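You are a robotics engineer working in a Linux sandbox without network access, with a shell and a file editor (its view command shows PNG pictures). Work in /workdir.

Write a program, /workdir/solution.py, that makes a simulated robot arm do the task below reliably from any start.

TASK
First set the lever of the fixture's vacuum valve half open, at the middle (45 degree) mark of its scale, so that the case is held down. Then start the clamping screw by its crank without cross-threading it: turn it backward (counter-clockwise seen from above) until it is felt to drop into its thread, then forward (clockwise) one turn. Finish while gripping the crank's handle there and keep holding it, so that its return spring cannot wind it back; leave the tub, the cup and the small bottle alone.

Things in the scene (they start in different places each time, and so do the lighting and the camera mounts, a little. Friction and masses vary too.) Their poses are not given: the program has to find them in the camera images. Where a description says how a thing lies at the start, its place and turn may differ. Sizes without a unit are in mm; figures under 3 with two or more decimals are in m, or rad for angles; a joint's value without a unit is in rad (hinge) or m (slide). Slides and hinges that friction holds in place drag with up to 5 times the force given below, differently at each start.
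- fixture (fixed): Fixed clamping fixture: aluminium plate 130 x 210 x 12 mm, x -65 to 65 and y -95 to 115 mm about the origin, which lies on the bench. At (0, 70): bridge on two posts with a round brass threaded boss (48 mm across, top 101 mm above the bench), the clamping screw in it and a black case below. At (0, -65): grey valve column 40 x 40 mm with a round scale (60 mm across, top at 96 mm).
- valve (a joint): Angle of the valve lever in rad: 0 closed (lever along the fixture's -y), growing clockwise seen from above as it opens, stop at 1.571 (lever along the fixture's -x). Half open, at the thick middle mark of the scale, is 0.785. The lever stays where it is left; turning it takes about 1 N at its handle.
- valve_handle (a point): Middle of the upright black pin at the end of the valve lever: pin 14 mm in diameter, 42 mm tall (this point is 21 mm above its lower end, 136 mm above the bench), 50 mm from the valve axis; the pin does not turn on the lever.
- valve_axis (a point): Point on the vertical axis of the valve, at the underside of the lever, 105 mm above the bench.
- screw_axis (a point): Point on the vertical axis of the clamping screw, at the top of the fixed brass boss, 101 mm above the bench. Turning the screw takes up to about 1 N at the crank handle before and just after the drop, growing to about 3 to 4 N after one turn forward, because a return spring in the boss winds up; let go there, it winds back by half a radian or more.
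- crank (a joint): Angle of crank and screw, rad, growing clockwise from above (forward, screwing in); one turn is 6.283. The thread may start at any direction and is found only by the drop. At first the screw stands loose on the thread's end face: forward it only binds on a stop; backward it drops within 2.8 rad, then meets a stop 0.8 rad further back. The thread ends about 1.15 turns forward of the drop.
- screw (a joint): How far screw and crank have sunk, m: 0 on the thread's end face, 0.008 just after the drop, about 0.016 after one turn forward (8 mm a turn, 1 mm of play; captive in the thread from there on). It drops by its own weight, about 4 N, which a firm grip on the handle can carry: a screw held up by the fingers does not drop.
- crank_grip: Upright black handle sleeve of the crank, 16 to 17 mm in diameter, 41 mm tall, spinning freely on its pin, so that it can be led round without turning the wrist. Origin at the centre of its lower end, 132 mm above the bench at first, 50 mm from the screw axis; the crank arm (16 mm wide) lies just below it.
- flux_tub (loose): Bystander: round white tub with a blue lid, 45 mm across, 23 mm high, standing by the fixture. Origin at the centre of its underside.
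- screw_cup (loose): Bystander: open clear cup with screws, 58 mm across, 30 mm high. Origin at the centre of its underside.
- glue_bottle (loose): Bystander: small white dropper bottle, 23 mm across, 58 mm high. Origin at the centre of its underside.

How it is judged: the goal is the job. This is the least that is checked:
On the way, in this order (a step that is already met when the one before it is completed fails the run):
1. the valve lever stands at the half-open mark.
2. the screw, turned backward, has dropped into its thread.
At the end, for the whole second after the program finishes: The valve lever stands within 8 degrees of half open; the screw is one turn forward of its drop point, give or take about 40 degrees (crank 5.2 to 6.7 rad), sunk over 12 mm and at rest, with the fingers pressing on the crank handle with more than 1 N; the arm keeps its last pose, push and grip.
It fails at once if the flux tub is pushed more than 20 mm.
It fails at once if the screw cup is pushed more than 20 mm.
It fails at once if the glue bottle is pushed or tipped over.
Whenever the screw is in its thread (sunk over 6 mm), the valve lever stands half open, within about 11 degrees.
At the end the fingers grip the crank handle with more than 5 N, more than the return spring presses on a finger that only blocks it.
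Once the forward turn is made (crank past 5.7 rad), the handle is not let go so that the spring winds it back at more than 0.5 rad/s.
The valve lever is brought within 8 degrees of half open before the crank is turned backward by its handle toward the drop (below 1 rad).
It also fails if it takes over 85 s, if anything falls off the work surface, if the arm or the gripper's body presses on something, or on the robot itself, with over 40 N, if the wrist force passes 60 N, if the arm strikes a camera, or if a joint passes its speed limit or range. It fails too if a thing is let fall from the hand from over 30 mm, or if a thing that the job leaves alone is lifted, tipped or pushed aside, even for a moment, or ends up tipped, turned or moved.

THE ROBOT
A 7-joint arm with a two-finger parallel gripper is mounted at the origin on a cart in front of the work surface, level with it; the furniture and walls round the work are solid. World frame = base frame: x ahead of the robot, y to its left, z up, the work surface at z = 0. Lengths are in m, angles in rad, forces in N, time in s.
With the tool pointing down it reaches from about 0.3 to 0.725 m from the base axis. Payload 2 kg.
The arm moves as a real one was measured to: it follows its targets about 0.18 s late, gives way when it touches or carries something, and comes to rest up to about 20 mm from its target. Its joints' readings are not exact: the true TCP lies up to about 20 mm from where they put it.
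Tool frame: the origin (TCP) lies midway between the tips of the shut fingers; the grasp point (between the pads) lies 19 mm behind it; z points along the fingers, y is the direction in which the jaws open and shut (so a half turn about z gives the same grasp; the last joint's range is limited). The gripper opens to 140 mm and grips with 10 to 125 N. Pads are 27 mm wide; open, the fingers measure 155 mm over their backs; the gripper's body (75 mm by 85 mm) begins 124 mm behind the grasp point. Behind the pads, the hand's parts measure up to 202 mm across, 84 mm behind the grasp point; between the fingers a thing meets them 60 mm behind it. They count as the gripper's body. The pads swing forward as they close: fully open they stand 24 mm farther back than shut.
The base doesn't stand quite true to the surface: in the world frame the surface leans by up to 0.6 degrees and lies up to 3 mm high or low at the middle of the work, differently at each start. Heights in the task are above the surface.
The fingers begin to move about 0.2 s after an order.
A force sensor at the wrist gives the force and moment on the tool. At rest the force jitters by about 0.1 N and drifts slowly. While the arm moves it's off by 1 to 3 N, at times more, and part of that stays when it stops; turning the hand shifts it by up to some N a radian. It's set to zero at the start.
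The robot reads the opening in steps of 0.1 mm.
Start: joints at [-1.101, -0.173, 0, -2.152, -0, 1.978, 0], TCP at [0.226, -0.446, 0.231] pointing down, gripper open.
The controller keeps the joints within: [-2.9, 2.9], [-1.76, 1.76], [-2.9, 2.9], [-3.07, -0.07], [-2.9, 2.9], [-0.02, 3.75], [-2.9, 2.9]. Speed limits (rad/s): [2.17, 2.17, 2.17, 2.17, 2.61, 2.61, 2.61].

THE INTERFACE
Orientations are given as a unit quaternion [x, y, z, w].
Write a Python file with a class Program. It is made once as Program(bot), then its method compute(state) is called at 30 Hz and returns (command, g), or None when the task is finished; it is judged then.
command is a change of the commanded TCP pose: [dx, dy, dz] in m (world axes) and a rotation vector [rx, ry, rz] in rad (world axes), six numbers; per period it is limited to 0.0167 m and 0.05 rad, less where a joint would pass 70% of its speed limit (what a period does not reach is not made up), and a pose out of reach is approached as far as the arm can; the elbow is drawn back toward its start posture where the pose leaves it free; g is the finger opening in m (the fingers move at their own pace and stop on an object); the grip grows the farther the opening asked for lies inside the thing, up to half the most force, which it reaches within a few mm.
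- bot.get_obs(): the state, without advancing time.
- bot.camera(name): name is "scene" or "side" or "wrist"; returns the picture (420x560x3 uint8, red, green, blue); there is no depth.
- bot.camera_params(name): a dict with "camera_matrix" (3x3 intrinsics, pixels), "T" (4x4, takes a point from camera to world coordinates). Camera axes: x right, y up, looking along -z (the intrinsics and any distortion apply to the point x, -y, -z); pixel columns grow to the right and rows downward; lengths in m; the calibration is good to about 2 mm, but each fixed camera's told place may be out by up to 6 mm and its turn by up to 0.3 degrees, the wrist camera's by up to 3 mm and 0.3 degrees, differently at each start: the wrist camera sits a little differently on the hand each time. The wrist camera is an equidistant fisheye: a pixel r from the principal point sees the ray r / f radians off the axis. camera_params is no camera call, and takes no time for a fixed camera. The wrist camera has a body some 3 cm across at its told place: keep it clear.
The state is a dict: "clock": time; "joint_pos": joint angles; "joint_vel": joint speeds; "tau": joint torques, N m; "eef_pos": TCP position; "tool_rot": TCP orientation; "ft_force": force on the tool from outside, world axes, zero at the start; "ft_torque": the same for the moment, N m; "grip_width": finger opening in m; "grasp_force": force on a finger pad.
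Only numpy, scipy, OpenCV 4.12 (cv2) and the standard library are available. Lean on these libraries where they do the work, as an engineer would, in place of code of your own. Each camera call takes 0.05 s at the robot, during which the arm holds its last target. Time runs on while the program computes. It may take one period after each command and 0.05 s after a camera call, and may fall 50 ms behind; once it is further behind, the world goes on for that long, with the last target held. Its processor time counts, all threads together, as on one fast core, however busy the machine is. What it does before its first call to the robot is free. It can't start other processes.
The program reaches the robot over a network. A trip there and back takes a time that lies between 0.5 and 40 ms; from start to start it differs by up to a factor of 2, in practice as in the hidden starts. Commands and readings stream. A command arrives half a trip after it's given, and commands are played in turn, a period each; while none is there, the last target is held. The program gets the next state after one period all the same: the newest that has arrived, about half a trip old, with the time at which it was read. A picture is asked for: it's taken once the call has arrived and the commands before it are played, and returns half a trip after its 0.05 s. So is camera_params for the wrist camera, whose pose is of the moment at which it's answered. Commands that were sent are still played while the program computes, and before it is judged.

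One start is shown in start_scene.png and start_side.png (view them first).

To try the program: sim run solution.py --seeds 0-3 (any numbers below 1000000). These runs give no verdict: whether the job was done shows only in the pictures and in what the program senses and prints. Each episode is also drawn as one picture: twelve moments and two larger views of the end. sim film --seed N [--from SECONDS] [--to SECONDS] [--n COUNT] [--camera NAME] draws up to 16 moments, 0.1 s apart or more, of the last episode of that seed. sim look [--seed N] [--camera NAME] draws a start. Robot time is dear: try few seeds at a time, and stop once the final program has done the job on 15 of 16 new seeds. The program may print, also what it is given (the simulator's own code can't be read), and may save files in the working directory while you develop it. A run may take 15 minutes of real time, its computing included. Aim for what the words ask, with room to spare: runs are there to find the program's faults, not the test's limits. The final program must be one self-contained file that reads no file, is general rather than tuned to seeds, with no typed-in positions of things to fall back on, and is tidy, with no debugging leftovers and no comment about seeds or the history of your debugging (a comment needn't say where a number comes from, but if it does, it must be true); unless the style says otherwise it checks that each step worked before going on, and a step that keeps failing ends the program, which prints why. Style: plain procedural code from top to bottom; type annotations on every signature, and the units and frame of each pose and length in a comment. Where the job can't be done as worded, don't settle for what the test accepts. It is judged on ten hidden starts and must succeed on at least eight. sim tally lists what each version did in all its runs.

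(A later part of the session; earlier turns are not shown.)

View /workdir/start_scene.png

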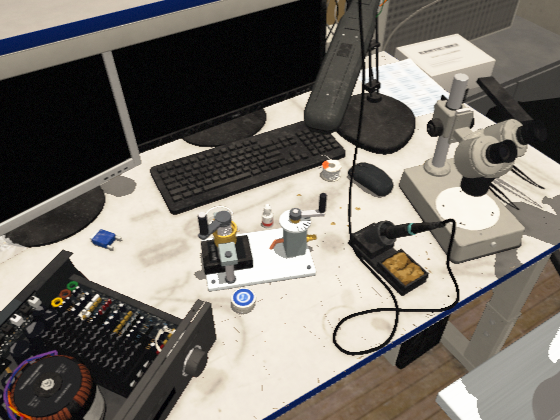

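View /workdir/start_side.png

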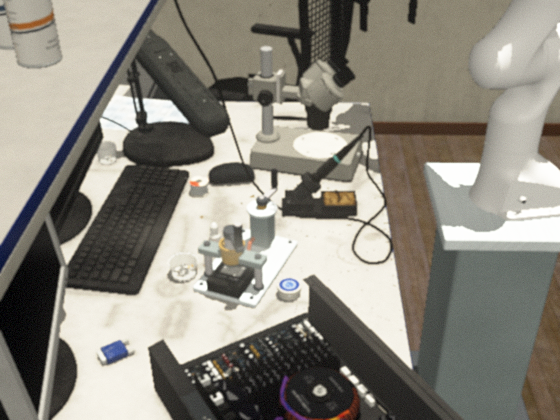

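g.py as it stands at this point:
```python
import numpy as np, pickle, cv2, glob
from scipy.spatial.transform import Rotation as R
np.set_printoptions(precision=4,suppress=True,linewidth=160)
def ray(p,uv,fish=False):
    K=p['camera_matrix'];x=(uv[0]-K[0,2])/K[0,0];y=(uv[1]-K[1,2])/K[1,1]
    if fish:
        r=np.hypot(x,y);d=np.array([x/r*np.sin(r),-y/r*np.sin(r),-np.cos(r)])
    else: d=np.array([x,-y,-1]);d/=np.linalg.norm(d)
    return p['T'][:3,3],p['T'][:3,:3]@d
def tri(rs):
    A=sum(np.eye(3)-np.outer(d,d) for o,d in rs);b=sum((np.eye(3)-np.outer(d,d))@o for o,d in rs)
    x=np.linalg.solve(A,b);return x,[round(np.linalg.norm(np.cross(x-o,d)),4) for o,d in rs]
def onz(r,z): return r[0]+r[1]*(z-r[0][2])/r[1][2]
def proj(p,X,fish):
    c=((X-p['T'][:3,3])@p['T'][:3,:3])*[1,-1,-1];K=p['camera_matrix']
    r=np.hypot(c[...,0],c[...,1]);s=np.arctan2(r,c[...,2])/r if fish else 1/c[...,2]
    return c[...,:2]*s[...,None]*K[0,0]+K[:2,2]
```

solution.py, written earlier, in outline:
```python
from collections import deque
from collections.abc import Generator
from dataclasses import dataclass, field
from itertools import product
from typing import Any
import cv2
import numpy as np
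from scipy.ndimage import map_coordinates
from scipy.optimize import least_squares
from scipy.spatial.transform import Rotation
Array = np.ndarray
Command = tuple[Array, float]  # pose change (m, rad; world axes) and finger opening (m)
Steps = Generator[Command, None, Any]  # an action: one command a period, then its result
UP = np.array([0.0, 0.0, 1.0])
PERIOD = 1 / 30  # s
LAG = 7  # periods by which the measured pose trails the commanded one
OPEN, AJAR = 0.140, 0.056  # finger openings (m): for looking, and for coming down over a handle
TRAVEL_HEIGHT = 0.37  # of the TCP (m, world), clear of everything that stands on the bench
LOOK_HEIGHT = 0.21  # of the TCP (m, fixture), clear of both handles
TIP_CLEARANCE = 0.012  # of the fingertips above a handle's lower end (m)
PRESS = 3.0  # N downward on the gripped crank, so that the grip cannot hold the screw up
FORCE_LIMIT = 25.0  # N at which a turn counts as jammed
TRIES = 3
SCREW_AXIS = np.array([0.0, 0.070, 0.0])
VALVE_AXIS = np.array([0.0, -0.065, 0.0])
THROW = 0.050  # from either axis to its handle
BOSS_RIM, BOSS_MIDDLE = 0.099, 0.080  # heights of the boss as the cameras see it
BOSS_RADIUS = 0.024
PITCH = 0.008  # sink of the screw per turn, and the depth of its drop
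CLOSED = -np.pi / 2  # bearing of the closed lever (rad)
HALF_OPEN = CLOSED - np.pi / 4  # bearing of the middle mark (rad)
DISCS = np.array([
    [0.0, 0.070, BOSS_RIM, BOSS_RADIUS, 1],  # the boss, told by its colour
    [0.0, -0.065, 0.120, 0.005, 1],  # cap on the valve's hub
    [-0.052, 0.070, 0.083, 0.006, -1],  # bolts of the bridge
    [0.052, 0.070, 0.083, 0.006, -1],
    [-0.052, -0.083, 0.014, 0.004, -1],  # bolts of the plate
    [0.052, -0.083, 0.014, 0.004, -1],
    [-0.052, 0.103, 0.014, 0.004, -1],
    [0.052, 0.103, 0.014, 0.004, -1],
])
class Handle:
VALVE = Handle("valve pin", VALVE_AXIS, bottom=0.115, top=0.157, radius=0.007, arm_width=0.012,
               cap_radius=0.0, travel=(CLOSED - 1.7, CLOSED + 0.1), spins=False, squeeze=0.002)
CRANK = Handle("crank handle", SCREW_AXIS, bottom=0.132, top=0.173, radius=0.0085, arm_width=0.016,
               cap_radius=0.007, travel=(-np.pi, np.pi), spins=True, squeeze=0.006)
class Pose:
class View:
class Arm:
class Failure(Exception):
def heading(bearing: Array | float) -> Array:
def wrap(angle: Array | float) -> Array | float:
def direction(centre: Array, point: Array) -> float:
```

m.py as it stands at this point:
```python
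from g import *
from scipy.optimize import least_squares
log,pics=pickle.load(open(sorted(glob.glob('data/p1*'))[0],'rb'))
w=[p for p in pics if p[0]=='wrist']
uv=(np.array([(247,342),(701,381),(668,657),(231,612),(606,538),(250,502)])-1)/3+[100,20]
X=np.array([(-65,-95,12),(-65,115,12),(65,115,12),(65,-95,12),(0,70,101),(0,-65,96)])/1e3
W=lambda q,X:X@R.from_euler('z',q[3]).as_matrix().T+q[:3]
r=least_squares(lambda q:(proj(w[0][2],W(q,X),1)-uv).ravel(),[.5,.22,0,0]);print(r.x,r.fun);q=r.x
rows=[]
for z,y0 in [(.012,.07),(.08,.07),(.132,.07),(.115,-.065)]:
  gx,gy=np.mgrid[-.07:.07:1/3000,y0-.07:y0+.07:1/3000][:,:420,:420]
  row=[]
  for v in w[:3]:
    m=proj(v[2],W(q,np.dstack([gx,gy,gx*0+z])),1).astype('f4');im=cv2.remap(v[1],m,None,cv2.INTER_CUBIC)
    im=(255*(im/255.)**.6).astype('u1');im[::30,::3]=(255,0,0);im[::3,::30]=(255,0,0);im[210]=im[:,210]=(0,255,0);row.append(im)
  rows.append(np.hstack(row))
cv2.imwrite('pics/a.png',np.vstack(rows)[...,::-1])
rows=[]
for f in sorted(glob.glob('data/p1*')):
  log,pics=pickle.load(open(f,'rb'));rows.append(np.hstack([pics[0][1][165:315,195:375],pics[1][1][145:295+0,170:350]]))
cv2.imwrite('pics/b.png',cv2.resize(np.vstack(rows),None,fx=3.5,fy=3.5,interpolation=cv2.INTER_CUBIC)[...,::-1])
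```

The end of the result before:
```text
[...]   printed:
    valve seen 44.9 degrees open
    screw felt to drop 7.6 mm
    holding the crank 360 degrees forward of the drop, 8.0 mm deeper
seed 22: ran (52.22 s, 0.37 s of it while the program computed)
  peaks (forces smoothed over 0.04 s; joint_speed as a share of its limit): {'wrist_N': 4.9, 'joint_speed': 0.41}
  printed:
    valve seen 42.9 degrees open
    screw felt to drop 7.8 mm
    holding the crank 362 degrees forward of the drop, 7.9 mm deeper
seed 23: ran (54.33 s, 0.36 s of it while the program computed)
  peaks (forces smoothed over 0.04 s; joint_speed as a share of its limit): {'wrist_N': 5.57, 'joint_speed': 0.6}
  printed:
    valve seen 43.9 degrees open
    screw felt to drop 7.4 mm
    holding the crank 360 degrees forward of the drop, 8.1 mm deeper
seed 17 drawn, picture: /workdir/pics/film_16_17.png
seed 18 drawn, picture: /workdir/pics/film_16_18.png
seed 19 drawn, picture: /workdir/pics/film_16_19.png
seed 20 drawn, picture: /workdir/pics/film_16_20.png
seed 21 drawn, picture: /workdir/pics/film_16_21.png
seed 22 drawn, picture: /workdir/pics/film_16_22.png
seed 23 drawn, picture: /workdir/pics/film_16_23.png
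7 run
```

```bash
cd /workdir; sim run solution.py --seeds 500-508; sim tally; python3 -c "
from g import *
fs=glob.glob('pics/film_16_*')+glob.glob('pics/film_*_50?.png')
ims=[]
for f in sorted(fs):
  m=cv2.imread(f)[675:];m=np.hstack([m[60:330,70:400],m[100:370,760:990]]);cv2.putText(m,f.split('_')[-1][:-4],(5,25),0,.8,(0,0,255),2);ims.append(m)
cv2.imwrite('pics/a.png',np.vstack([np.hstack(ims[i:i+4]) for i in range(0,16,4)]))"
```

View /workdir/pics/a.png

View /workdir/pics/film_16_20.png

```text
seed 500: ran (56.58 s, 0.42 s of it while the program computed)
  peaks (forces smoothed over 0.04 s; joint_speed as a share of its limit): {'wrist_N': 5.66, 'joint_speed': 0.41}
  printed:
    valve seen 44.4 degrees open
    screw felt to drop 7.9 mm
    holding the crank 362 degrees forward of the drop, 7.8 mm deeper
seed 501: ran (51.21 s, 0.36 s of it while the program computed)
  peaks (forces smoothed over 0.04 s; joint_speed as a share of its limit): {'wrist_N': 4.81, 'joint_speed': 0.4}
  printed:
    valve seen 44.4 degrees open
    screw felt to drop 7.8 mm
    holding the crank 362 degrees forward of the drop, 7.9 mm deeper
seed 502: ran (49.51 s, 0.38 s of it while the program computed)
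  peaks (forces smoothed over 0.04 s; joint_speed as a share of its limit): {'wrist_N': 4.79, 'joint_speed': 0.46}
  printed:
    valve seen 44.9 degrees open
    screw felt to drop 7.9 mm
    holding the crank 362 degrees forward of the drop, 8.0 mm deeper
seed 503: ran (53.89 s, 0.35 s of it while the program computed)
  peaks (forces smoothed over 0.04 s; joint_speed as a share of its limit): {'wrist_N': 6.28, 'joint_speed': 0.4}
  printed:
    valve seen 43.4 degrees open
    screw felt to drop 7.6 mm
    holding the crank 362 degrees forward of the drop, 7.9 mm deeper
seed 504: ran (53.88 s, 0.38 s of it while the program computed)
  peaks (forces smoothed over 0.04 s; joint_speed as a share of its limit): {'wrist_N': 5.44, 'joint_speed': 0.43}
  printed:
    valve seen 43.4 degrees open
    screw felt to drop 7.9 mm
    holding the crank 362 degrees forward of the drop, 7.8 mm deeper
seed 505: ran (53.48 s, 0.43 s of it while the program computed)
  peaks (forces smoothed over 0.04 s; joint_speed as a share of its limit): {'wrist_N': 5.64, 'joint_speed': 0.39}
  printed:
    valve seen 41.4 degrees open
    screw felt to drop 7.7 mm
    holding the crank 362 degrees forward of the drop, 7.9 mm deeper
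seed 506: ran (53.36 s, 0.41 s of it while the program computed)
  peaks (forces smoothed over 0.04 s; joint_speed as a share of its limit): {'wrist_N': 5.39, 'joint_speed': 0.39}
  printed:
    valve seen 41.9 degrees open
    screw felt to drop 7.3 mm
    holding the crank 361 degrees forward of the drop, 8.1 mm deeper
seed 507: ran (54.69 s, 0.35 s of it while the program computed)
  peaks (forces smoothed over 0.04 s; joint_speed as a share of its limit): {'wrist_N': 5.44, 'joint_speed': 0.49}
  printed:
    valve seen 44.9 degrees open
    screw felt to drop 7.5 mm
    holding the crank 362 degrees forward of the drop, 8.1 mm deeper
seed 508: ran (9.04 s)
  peaks (forces smoothed over 0.04 s; joint_speed as a share of its limit): {'wrist_N': 4.18, 'joint_speed': 0.59}
  printed:
    stopped: the arm stays 39 mm from where it was sent
seed 500 drawn, picture: /workdir/pics/film_25_500.png
seed 501 drawn, picture: /workdir/pics/film_25_501.png
seed 502 drawn, picture: /workdir/pics/film_25_502.png
seed 503 drawn, picture: /workdir/pics/film_25_503.png
seed 504 drawn, picture: /workdir/pics/film_25_504.png
seed 505 drawn, picture: /workdir/pics/film_25_505.png
seed 506 drawn, picture: /workdir/pics/film_25_506.png
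seed 507 drawn, picture: /workdir/pics/film_25_507.png
seed 508 drawn, picture: /workdir/pics/film_25_508.png
9 run
version 1, p0.py: 1 runs, on seeds 1; peak wrist force 0 N, highest fall 0 mm, largest shift of a thing to be left alone 0 mm
version 2, p1.py: 1 runs, on seeds 1; peak wrist force 2 N, highest fall 0 mm, largest shift of a thing to be left alone 0 mm
version 3, p1.py: 2 runs, on seeds 2-3; peak wrist force 4 N, highest fall 0 mm, largest shift of a thing to be left alone 0 mm
version 4, dev.py: 1 runs, on seeds 1; peak wrist force 6 N, highest fall 0 mm, largest shift of a thing to be left alone 0 mm
version 5, dev.py: 4 runs, on seeds 2-5; peak wrist force 6 N, highest fall 0 mm, largest shift of a thing to be left alone 0 mm
version 6, solution.py as it stands: 16 runs, on seeds 17-23,500-508; peak wrist force 7 N, highest fall 0 mm, largest shift of a thing to be left alone 0 mm
```

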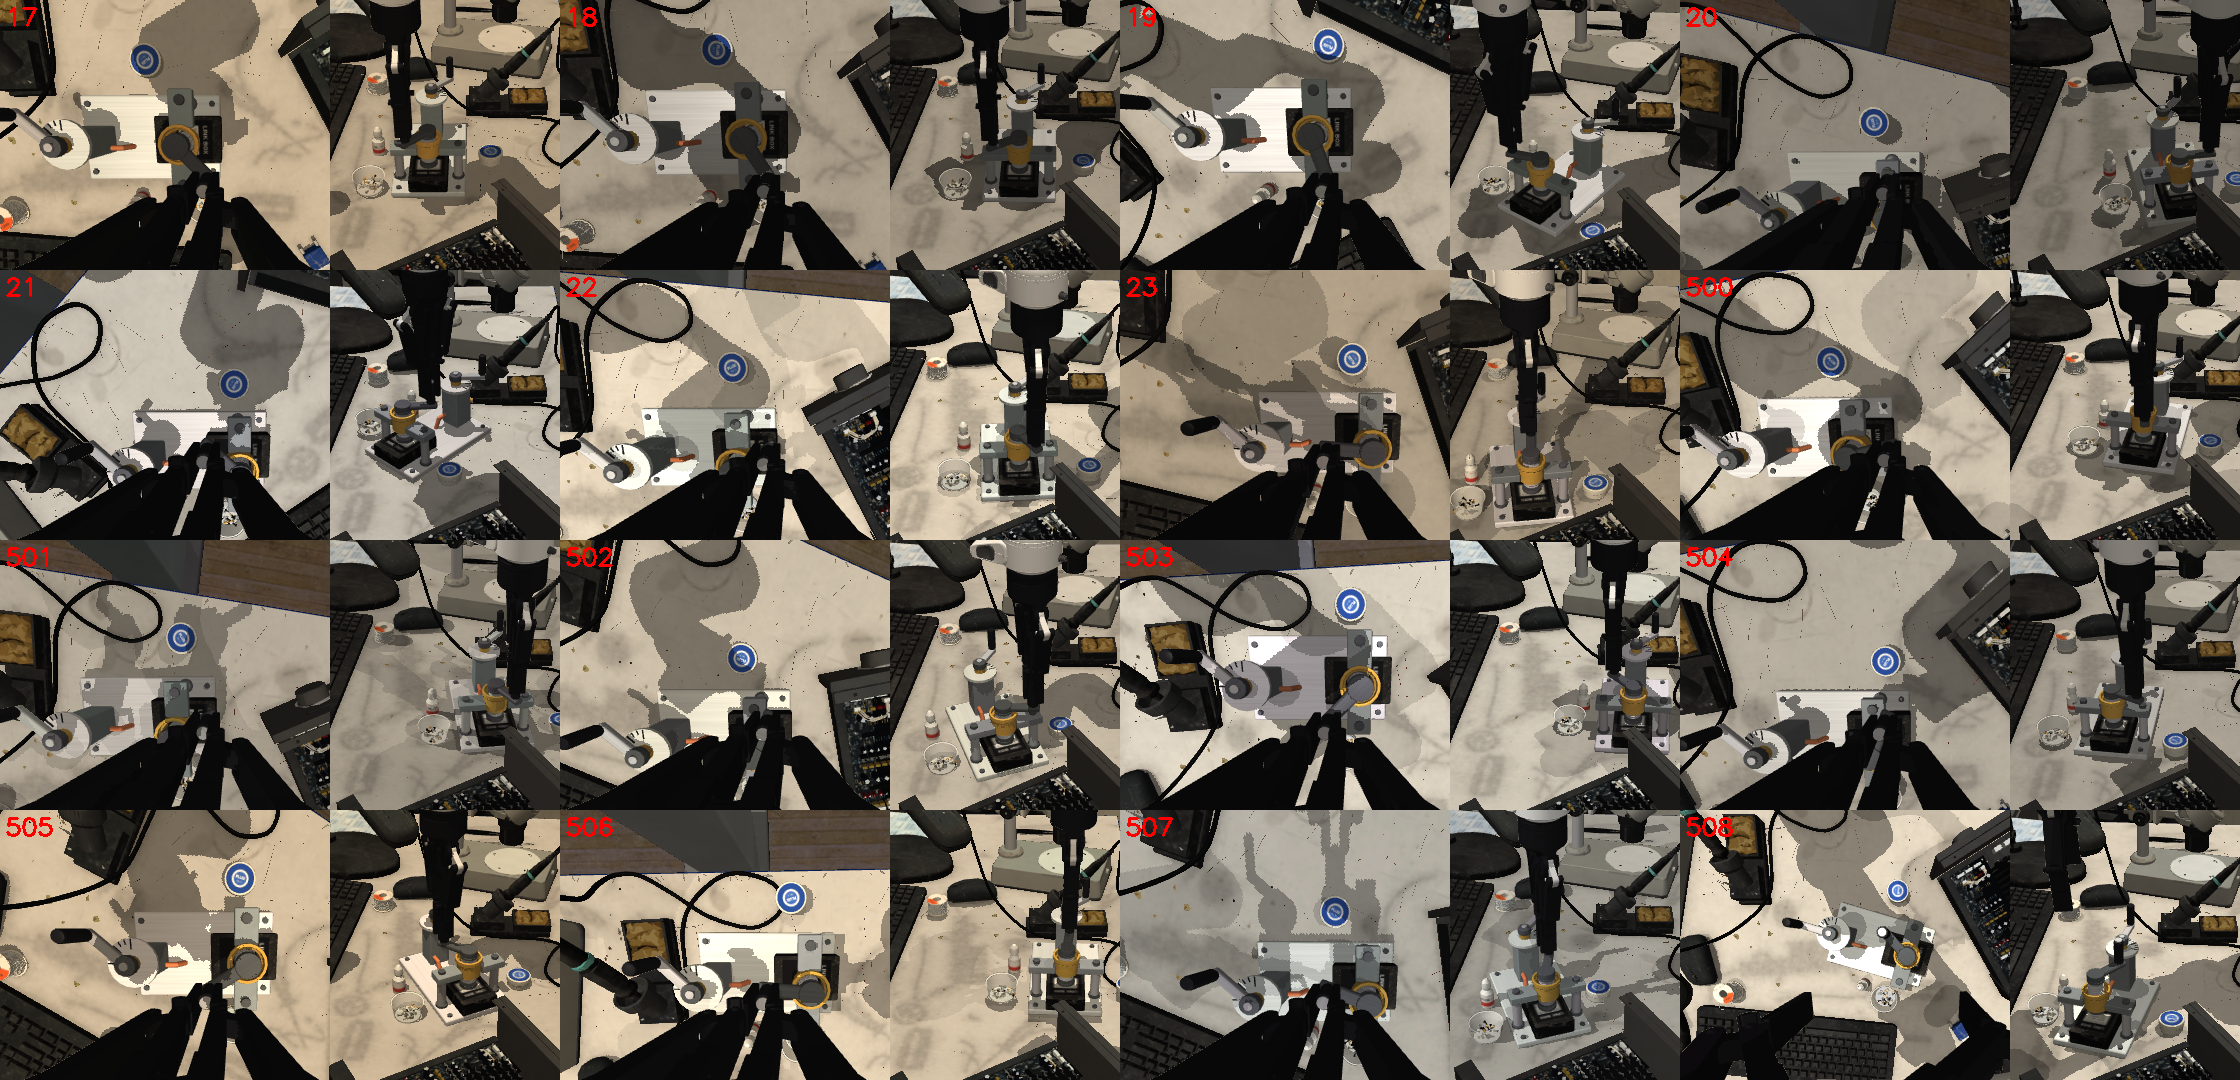

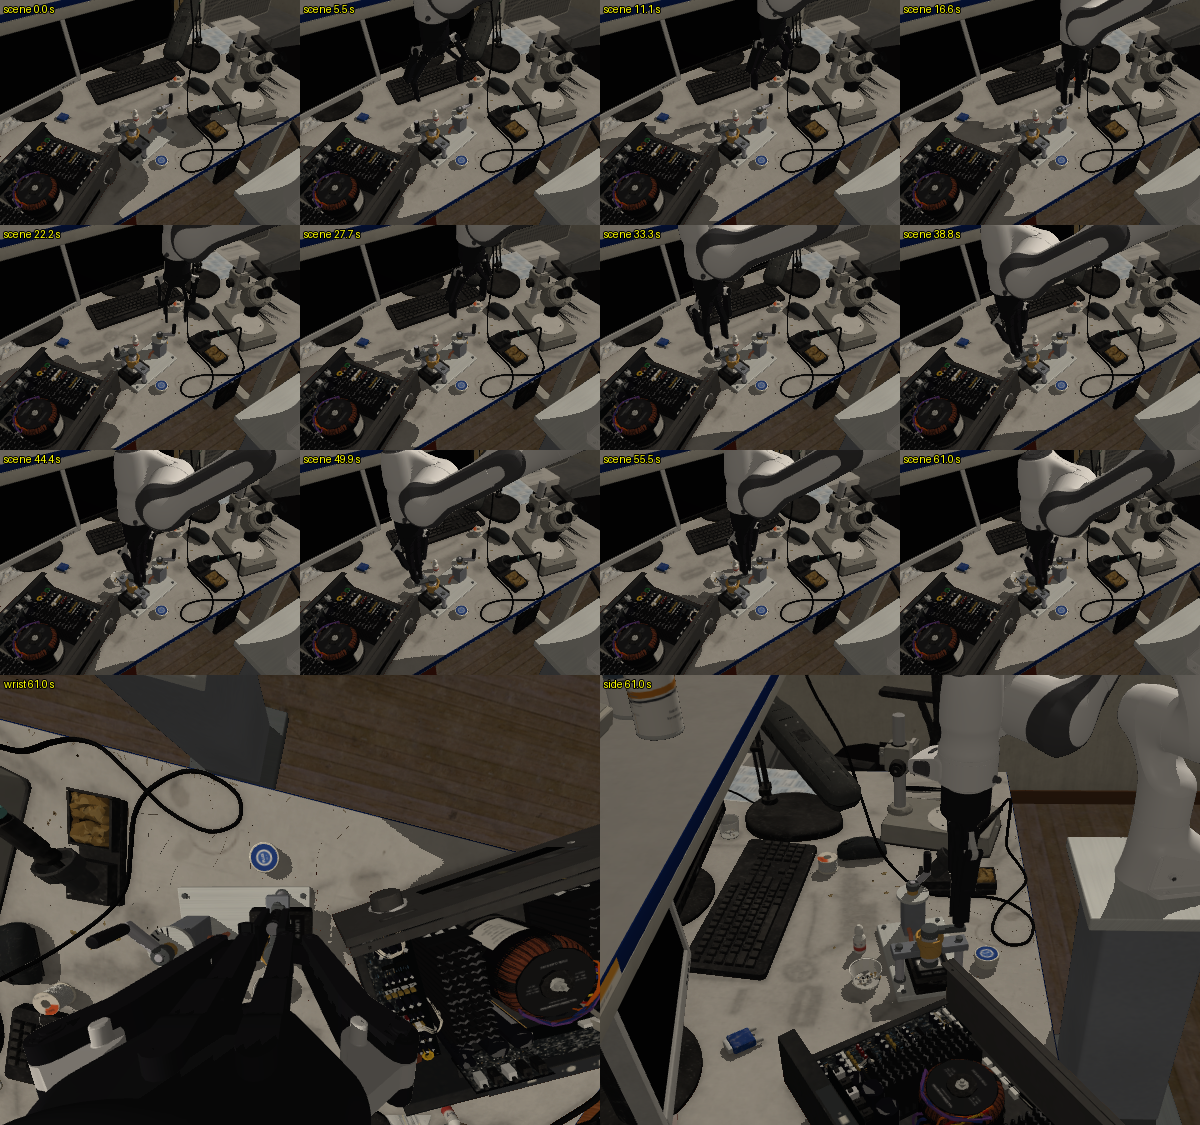

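```bash
cd /workdir; f=$(sim film --seed 508 --from 2.5 --to 8 --n 12 --camera side | awk '{print $NF}'); cp $f pics/a.png; grep -n -i -E "dbg|seed|pickle|open\(" solution.py; mkdir -p scratch; mv p0.py p1.py g.py m.py t.py lg.py vis.py dev.py tail.txt data scratch/; ls
```

View /workdir/pics/a.png

```text
pics
scratch
solution.py
start_scene.png
start_side.png
```

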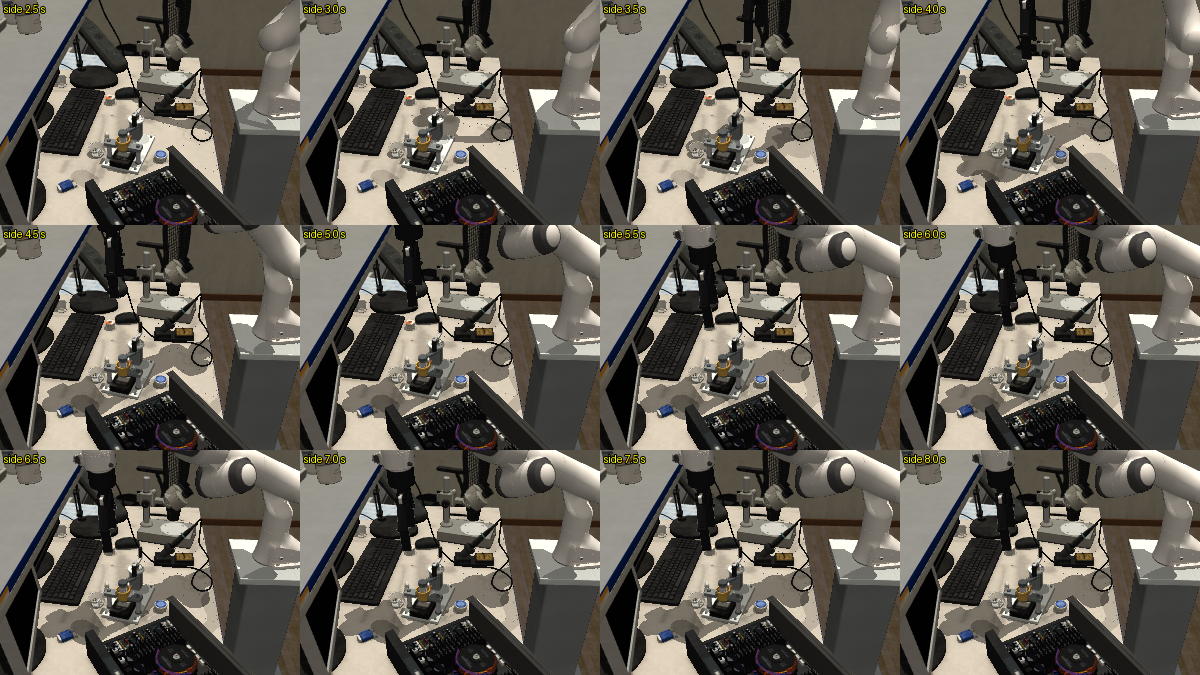

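```bash
cd /workdir; a=$(sim look --seed 508 --camera scene|awk '{print $NF}'); b=$(sim look --seed 508 --camera side|awk '{print $NF}'); PYTHONDONTWRITEBYTECODE=1 python3 -c "
import solution as S,pickle,glob,cv2,numpy as np
d=pickle.load(open(glob.glob('scratch/data/p0*')[0],'rb'));I={'scene':cv2.imread('$a')[...,::-1].copy(),'side':cv2.imread('$b')[...,::-1].copy()}
class B:
  camera=lambda n:I[n]
  camera_params=lambda n:d[n][1]
for n in I: print(n,[(p[:2].round(3).tolist(),round(float(e),3)) for p,e in S.boss_candidates(B,n)])
print(S.spot_boss(B))
f=cv2.imread('pics/film_25_508.png')[450:,:1200]
cv2.imwrite('pics/a.png',np.vstack([cv2.resize(np.hstack(list(I.values()))[...,::-1],(1200,450)),f]))"
```

View /workdir/pics/a.png

```text
scene [([1.214, -0.306], 0.023), ([0.601, 0.417], 0.005), ([0.364, 0.13], 0.034), ([0.558, 0.609], 0.053), ([0.594, 0.662], 0.056), ([0.504, 0.58], 0.032)]
side [([1.277, -0.931], 0.102), ([0.355, 0.166], 0.038), ([0.963, 0.389], 0.035), ([0.571, 0.395], 0.005), ([0.054, 0.546], 0.042), ([0.505, 0.584], 0.055), ([0.127, 0.674], 0.048)]
Traceback (most recent call last):
  File "<string>", line 8, in <module>
    print(S.spot_boss(B))
          ~~~~~~~~~~~^^^
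  File "/workdir/solution.py", line 173, in spot_boss
    raise Failure("the fixed cameras do not show the brass boss within reach")
solution.Failure: the fixed cameras do not show the brass boss within reach
```

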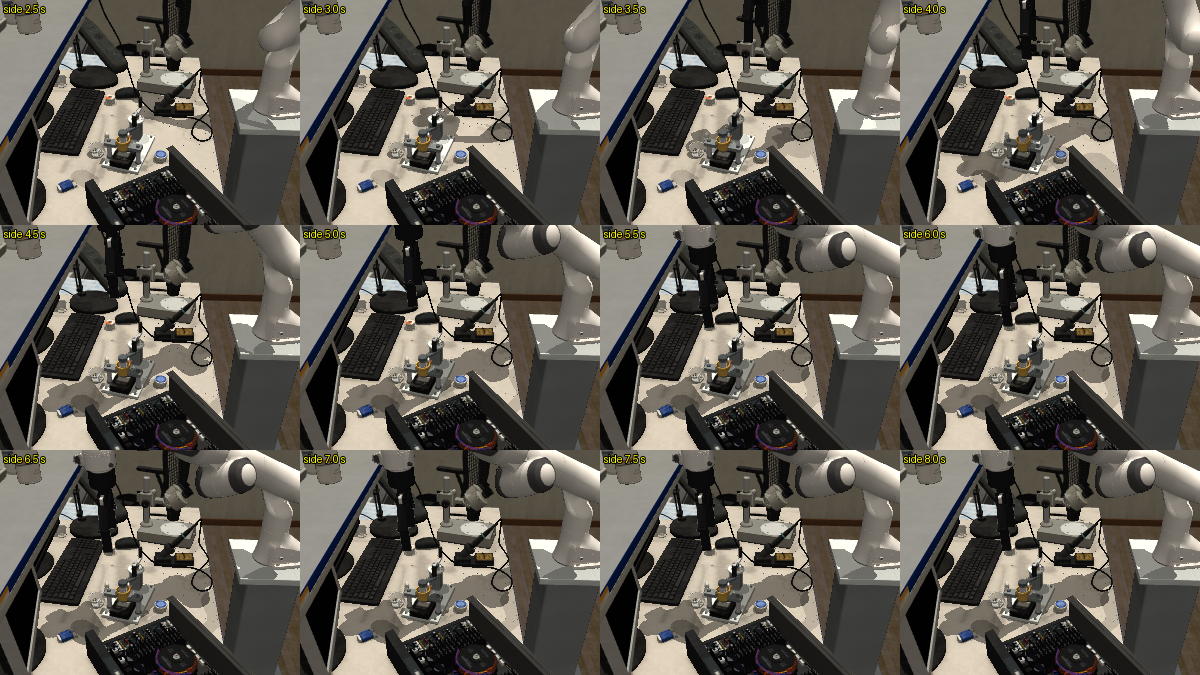

